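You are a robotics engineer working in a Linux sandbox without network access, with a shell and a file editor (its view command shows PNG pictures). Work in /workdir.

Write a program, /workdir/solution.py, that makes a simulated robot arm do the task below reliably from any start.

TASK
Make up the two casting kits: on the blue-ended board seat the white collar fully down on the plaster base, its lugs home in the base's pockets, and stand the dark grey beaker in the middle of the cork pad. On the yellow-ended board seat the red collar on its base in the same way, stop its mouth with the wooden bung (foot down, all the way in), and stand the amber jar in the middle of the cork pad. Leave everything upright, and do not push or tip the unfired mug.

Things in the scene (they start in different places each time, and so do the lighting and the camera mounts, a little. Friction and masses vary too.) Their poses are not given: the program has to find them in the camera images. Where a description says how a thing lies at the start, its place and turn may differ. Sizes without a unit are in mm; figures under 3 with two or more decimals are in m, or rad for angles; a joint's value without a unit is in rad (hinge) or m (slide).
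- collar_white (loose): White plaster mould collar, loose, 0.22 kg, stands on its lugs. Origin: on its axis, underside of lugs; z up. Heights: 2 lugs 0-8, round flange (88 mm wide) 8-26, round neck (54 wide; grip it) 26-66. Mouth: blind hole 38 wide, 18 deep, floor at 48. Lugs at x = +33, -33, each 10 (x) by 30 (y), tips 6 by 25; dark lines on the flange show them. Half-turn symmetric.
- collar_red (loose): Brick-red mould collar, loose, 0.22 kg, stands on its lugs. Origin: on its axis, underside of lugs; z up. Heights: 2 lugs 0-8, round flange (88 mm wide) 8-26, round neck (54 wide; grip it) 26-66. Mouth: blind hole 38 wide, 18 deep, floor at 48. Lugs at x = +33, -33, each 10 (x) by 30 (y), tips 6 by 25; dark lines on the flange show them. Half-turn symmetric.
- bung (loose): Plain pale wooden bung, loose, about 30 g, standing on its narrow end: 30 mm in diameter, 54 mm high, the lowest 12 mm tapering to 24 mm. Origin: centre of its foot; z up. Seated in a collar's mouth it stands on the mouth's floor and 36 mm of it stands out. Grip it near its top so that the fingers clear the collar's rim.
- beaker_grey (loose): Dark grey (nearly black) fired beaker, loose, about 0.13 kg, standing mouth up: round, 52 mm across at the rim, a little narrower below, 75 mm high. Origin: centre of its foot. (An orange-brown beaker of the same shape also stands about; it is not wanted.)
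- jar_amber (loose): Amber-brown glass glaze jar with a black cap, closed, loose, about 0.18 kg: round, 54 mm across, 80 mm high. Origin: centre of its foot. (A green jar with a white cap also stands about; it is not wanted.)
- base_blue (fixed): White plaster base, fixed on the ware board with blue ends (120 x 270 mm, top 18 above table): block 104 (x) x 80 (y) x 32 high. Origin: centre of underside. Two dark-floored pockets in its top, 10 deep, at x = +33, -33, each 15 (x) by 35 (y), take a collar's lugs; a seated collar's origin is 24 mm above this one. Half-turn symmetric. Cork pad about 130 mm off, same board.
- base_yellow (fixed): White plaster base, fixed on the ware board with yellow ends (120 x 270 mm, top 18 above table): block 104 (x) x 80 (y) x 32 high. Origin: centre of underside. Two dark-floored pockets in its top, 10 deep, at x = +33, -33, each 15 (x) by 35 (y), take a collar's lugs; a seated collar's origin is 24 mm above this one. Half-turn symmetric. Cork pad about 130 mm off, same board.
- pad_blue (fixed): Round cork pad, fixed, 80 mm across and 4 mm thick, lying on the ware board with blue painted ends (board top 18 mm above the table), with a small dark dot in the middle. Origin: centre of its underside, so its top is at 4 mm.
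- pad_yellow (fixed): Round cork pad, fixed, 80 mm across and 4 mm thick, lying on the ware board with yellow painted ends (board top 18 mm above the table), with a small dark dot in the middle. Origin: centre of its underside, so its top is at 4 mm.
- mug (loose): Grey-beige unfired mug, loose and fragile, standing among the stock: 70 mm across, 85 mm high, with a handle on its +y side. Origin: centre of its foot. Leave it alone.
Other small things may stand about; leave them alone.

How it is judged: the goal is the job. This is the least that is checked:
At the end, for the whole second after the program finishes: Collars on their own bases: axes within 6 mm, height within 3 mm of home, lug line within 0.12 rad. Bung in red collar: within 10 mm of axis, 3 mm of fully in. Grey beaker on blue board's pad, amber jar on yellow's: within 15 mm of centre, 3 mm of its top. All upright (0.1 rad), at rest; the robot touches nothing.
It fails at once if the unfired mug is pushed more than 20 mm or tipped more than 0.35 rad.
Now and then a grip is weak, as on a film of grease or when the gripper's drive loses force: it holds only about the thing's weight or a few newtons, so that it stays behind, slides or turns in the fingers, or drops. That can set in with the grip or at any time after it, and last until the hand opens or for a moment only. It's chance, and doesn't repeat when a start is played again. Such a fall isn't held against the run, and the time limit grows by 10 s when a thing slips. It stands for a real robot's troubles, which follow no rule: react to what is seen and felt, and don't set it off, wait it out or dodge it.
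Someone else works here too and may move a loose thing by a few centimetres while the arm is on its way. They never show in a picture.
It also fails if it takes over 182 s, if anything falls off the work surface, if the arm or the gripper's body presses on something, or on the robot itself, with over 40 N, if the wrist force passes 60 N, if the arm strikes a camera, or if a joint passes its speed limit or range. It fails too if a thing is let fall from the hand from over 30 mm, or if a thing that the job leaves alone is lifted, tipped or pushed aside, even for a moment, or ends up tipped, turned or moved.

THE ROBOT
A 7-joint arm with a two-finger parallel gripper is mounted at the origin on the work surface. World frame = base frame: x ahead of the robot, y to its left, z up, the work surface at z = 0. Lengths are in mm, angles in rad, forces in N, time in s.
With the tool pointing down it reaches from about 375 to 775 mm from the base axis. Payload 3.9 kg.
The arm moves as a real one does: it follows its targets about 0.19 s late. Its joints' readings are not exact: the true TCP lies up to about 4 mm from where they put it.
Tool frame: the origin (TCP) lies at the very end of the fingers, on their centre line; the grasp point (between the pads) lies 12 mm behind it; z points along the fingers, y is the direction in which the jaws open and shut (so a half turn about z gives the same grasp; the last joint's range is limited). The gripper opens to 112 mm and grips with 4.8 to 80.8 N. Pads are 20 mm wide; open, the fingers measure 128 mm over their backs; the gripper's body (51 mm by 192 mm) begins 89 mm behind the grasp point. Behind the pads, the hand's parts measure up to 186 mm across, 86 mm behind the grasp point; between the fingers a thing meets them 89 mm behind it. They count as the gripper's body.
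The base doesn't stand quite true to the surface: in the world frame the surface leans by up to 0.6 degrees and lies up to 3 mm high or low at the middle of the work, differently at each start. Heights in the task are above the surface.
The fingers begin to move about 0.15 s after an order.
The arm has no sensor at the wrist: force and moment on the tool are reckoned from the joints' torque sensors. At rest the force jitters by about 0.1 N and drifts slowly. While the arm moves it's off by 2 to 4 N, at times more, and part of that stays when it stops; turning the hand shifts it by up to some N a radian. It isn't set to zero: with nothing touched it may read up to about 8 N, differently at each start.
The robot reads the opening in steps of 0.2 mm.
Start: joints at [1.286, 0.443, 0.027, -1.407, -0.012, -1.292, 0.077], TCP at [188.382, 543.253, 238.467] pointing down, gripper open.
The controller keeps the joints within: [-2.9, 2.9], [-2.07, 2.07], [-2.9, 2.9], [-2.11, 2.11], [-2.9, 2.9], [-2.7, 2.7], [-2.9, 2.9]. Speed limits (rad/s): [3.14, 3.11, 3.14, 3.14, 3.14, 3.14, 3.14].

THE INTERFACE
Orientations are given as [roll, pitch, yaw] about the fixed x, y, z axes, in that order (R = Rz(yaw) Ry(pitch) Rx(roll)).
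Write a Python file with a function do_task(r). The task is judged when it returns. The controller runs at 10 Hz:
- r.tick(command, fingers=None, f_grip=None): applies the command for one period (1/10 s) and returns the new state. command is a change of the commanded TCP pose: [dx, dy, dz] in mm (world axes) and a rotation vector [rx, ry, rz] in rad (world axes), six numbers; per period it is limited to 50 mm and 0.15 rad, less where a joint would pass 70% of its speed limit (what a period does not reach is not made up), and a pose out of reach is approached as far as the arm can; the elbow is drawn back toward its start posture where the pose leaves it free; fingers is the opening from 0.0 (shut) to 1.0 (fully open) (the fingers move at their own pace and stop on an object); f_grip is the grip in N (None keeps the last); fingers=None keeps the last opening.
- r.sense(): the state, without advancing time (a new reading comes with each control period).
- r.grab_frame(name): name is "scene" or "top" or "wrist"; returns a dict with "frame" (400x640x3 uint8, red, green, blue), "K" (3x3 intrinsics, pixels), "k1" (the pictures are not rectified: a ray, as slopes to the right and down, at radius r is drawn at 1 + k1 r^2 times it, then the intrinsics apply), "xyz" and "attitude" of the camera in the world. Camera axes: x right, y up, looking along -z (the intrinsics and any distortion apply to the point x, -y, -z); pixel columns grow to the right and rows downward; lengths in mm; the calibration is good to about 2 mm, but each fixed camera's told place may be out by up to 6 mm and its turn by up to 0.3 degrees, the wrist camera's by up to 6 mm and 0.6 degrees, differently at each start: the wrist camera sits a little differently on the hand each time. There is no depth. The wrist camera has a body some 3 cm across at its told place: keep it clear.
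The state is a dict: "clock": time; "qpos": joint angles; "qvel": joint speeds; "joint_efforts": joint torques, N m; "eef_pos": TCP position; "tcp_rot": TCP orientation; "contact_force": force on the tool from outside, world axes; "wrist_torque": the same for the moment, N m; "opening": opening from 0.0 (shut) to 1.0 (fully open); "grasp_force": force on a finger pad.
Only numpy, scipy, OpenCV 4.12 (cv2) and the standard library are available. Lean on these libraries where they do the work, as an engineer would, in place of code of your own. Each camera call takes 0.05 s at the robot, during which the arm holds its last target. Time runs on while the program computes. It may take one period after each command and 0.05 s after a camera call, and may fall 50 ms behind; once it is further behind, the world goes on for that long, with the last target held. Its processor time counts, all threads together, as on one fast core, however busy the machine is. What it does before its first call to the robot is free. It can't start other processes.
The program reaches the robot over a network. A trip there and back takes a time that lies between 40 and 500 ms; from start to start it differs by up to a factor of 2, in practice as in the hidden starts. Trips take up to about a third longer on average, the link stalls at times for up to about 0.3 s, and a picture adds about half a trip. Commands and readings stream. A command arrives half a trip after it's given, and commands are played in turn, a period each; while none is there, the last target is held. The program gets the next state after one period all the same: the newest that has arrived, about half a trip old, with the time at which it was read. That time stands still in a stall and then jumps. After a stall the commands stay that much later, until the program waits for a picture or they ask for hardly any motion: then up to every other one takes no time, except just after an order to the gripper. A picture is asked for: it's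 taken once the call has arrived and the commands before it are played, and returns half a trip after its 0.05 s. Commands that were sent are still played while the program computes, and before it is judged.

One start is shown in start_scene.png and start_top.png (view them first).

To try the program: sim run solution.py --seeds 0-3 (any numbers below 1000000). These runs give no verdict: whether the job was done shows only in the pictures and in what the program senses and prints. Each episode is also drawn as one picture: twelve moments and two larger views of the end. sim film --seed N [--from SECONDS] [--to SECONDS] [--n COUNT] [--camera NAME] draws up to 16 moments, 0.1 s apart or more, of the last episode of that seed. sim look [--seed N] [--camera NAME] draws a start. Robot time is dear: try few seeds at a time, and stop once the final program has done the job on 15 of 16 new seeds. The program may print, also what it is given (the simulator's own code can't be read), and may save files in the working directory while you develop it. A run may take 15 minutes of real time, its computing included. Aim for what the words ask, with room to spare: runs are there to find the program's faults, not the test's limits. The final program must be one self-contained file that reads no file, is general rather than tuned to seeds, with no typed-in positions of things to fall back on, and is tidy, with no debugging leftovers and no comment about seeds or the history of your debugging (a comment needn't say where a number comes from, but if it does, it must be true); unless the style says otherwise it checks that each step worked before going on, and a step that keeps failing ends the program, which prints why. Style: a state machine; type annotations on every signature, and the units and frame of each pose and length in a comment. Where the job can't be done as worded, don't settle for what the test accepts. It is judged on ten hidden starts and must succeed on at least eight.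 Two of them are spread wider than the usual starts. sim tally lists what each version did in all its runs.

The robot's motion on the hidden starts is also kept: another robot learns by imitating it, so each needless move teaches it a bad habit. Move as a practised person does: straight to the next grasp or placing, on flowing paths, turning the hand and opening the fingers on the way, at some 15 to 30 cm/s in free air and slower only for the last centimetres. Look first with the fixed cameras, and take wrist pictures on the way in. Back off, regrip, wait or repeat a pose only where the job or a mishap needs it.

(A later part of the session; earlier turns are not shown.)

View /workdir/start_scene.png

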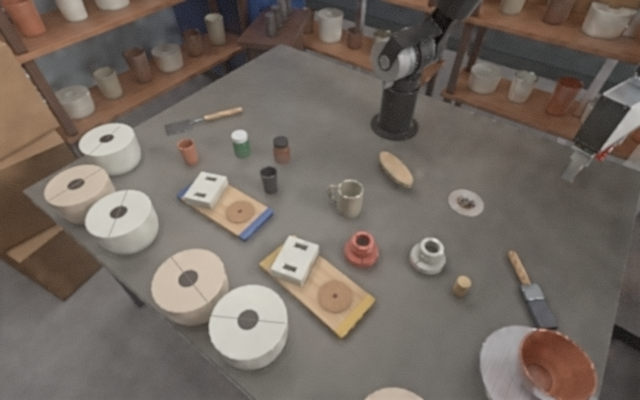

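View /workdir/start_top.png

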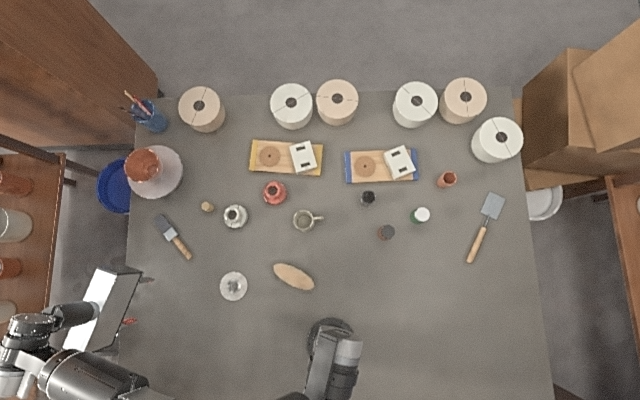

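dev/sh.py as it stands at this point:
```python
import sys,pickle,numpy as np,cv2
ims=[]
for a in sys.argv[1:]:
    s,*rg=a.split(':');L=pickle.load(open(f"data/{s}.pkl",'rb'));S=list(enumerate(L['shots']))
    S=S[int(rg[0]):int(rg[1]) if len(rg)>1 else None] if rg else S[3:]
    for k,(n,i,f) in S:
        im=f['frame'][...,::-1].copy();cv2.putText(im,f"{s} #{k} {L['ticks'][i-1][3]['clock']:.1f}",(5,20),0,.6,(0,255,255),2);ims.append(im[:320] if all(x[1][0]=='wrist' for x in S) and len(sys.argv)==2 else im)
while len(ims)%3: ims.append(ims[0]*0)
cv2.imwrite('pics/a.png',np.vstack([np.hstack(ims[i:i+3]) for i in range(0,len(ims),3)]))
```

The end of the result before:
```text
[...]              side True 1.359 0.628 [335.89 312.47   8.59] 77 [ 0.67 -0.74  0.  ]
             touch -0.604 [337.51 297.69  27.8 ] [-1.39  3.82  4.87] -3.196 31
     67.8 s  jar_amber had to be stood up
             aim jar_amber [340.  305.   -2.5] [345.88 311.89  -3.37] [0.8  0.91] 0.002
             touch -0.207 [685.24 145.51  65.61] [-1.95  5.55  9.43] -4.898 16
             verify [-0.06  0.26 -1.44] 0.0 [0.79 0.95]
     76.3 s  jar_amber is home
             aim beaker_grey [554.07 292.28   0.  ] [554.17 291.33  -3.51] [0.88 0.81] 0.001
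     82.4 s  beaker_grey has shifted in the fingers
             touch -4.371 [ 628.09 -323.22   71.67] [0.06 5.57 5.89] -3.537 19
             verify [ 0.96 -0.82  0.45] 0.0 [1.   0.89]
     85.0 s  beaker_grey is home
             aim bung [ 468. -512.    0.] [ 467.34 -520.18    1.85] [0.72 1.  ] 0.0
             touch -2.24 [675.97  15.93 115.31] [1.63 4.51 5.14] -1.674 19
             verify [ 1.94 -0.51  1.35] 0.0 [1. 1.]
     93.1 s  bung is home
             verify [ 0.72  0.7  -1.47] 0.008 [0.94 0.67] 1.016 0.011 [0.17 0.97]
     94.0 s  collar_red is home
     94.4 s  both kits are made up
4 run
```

```bash
cd /workdir && python3 - <<'EOF'
import pickle,numpy as np
np.set_printoptions(precision=1,suppress=True)
for f in ('d34','d35'):
    L=pickle.load(open(f'data/{f}.pkl','rb'))
    print([(k,round(L['ticks'][s[1]-1][3]['clock'],1)) for k,s in enumerate(L['shots'])])
    if f=='d34':
      for i,a in L['notes'][:14]:print(i,*[np.round(x,2) if isinstance(x,(float,tuple)) else x for x in a])
EOF
python3 dev/sh.py d34:3:7 d34:12:19 d35:15:19
```

View /workdir/pics/a.png

```text
[(0, 95.9), (1, 95.9), (2, 95.9), (3, 3.0), (4, 5.8), (5, 6.4), (6, 7.2), (7, 8.1), (8, 10.4), (9, 12.7), (10, 16.2), (11, 20.3), (12, 21.5), (13, 25.8), (14, 27.3), (15, 38.7), (16, 54.5), (17, 57.3), (18, 60.7), (19, 61.9), (20, 63.0), (21, 66.5), (22, 67.2), (23, 69.6), (24, 71.2), (25, 75.4), (26, 76.8), (27, 78.7), (28, 80.9), (29, 84.4), (30, 84.8), (31, 87.0), (32, 90.0), (33, 92.3), (34, 94.2), (35, 95.6)]
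21 aim jar_amber [616. 284.   0.] [620.9 290.2  -1.5] [0.8 0.9] 0.0
33 grasp 52.33 15.03 [0.1 0.3 0.1]
47 load 0.82 0.0 [0.5 1. ]
47 in_hand [-0.2  0.6 45.9] 0.73 [0.5 0.9]
52 load 0.81 0.0 [0.5 1. ]
52 in_hand [-0.3  0.7 45.9] 0.73 [0.4 1. ]
52 site False True 229.26 [498.4 169.5  17. ] 0.0 [1.  0.9]
59 load 0.73 0.0 [0.5 1. ]
59 in_hand [-0.3  0.6 45.9] 0.73 [0.5 0.9]
59 site True True 123.32 [ 634.3 -165.3   15.4] 0.45 [0.9 1. ]
59 site False True 245.68 [497.2 170.   16.4] -0.0 [1.  0.8]
59 site False True 64.17 [624.9 -37.   16. ] -0.0 [1. 1.]
66 load 0.62 0.0 [0.5 1. ]
66 in_hand [-0.4  0.6 45.9] 0.73 [0.5 1. ]
[(0, 54.8), (1, 54.8), (2, 54.8), (3, 2.6), (4, 7.1), (5, 7.8), (6, 10.1), (7, 11.4), (8, 16.0), (9, 17.9), (10, 21.9), (11, 25.7), (12, 26.6), (13, 30.2), (14, 33.4), (15, 34.8), (16, 38.9), (17, 40.3), (18, 42.6), (19, 44.6), (20, 46.2), (21, 49.1), (22, 51.6), (23, 52.3), (24, 54.6)]
```

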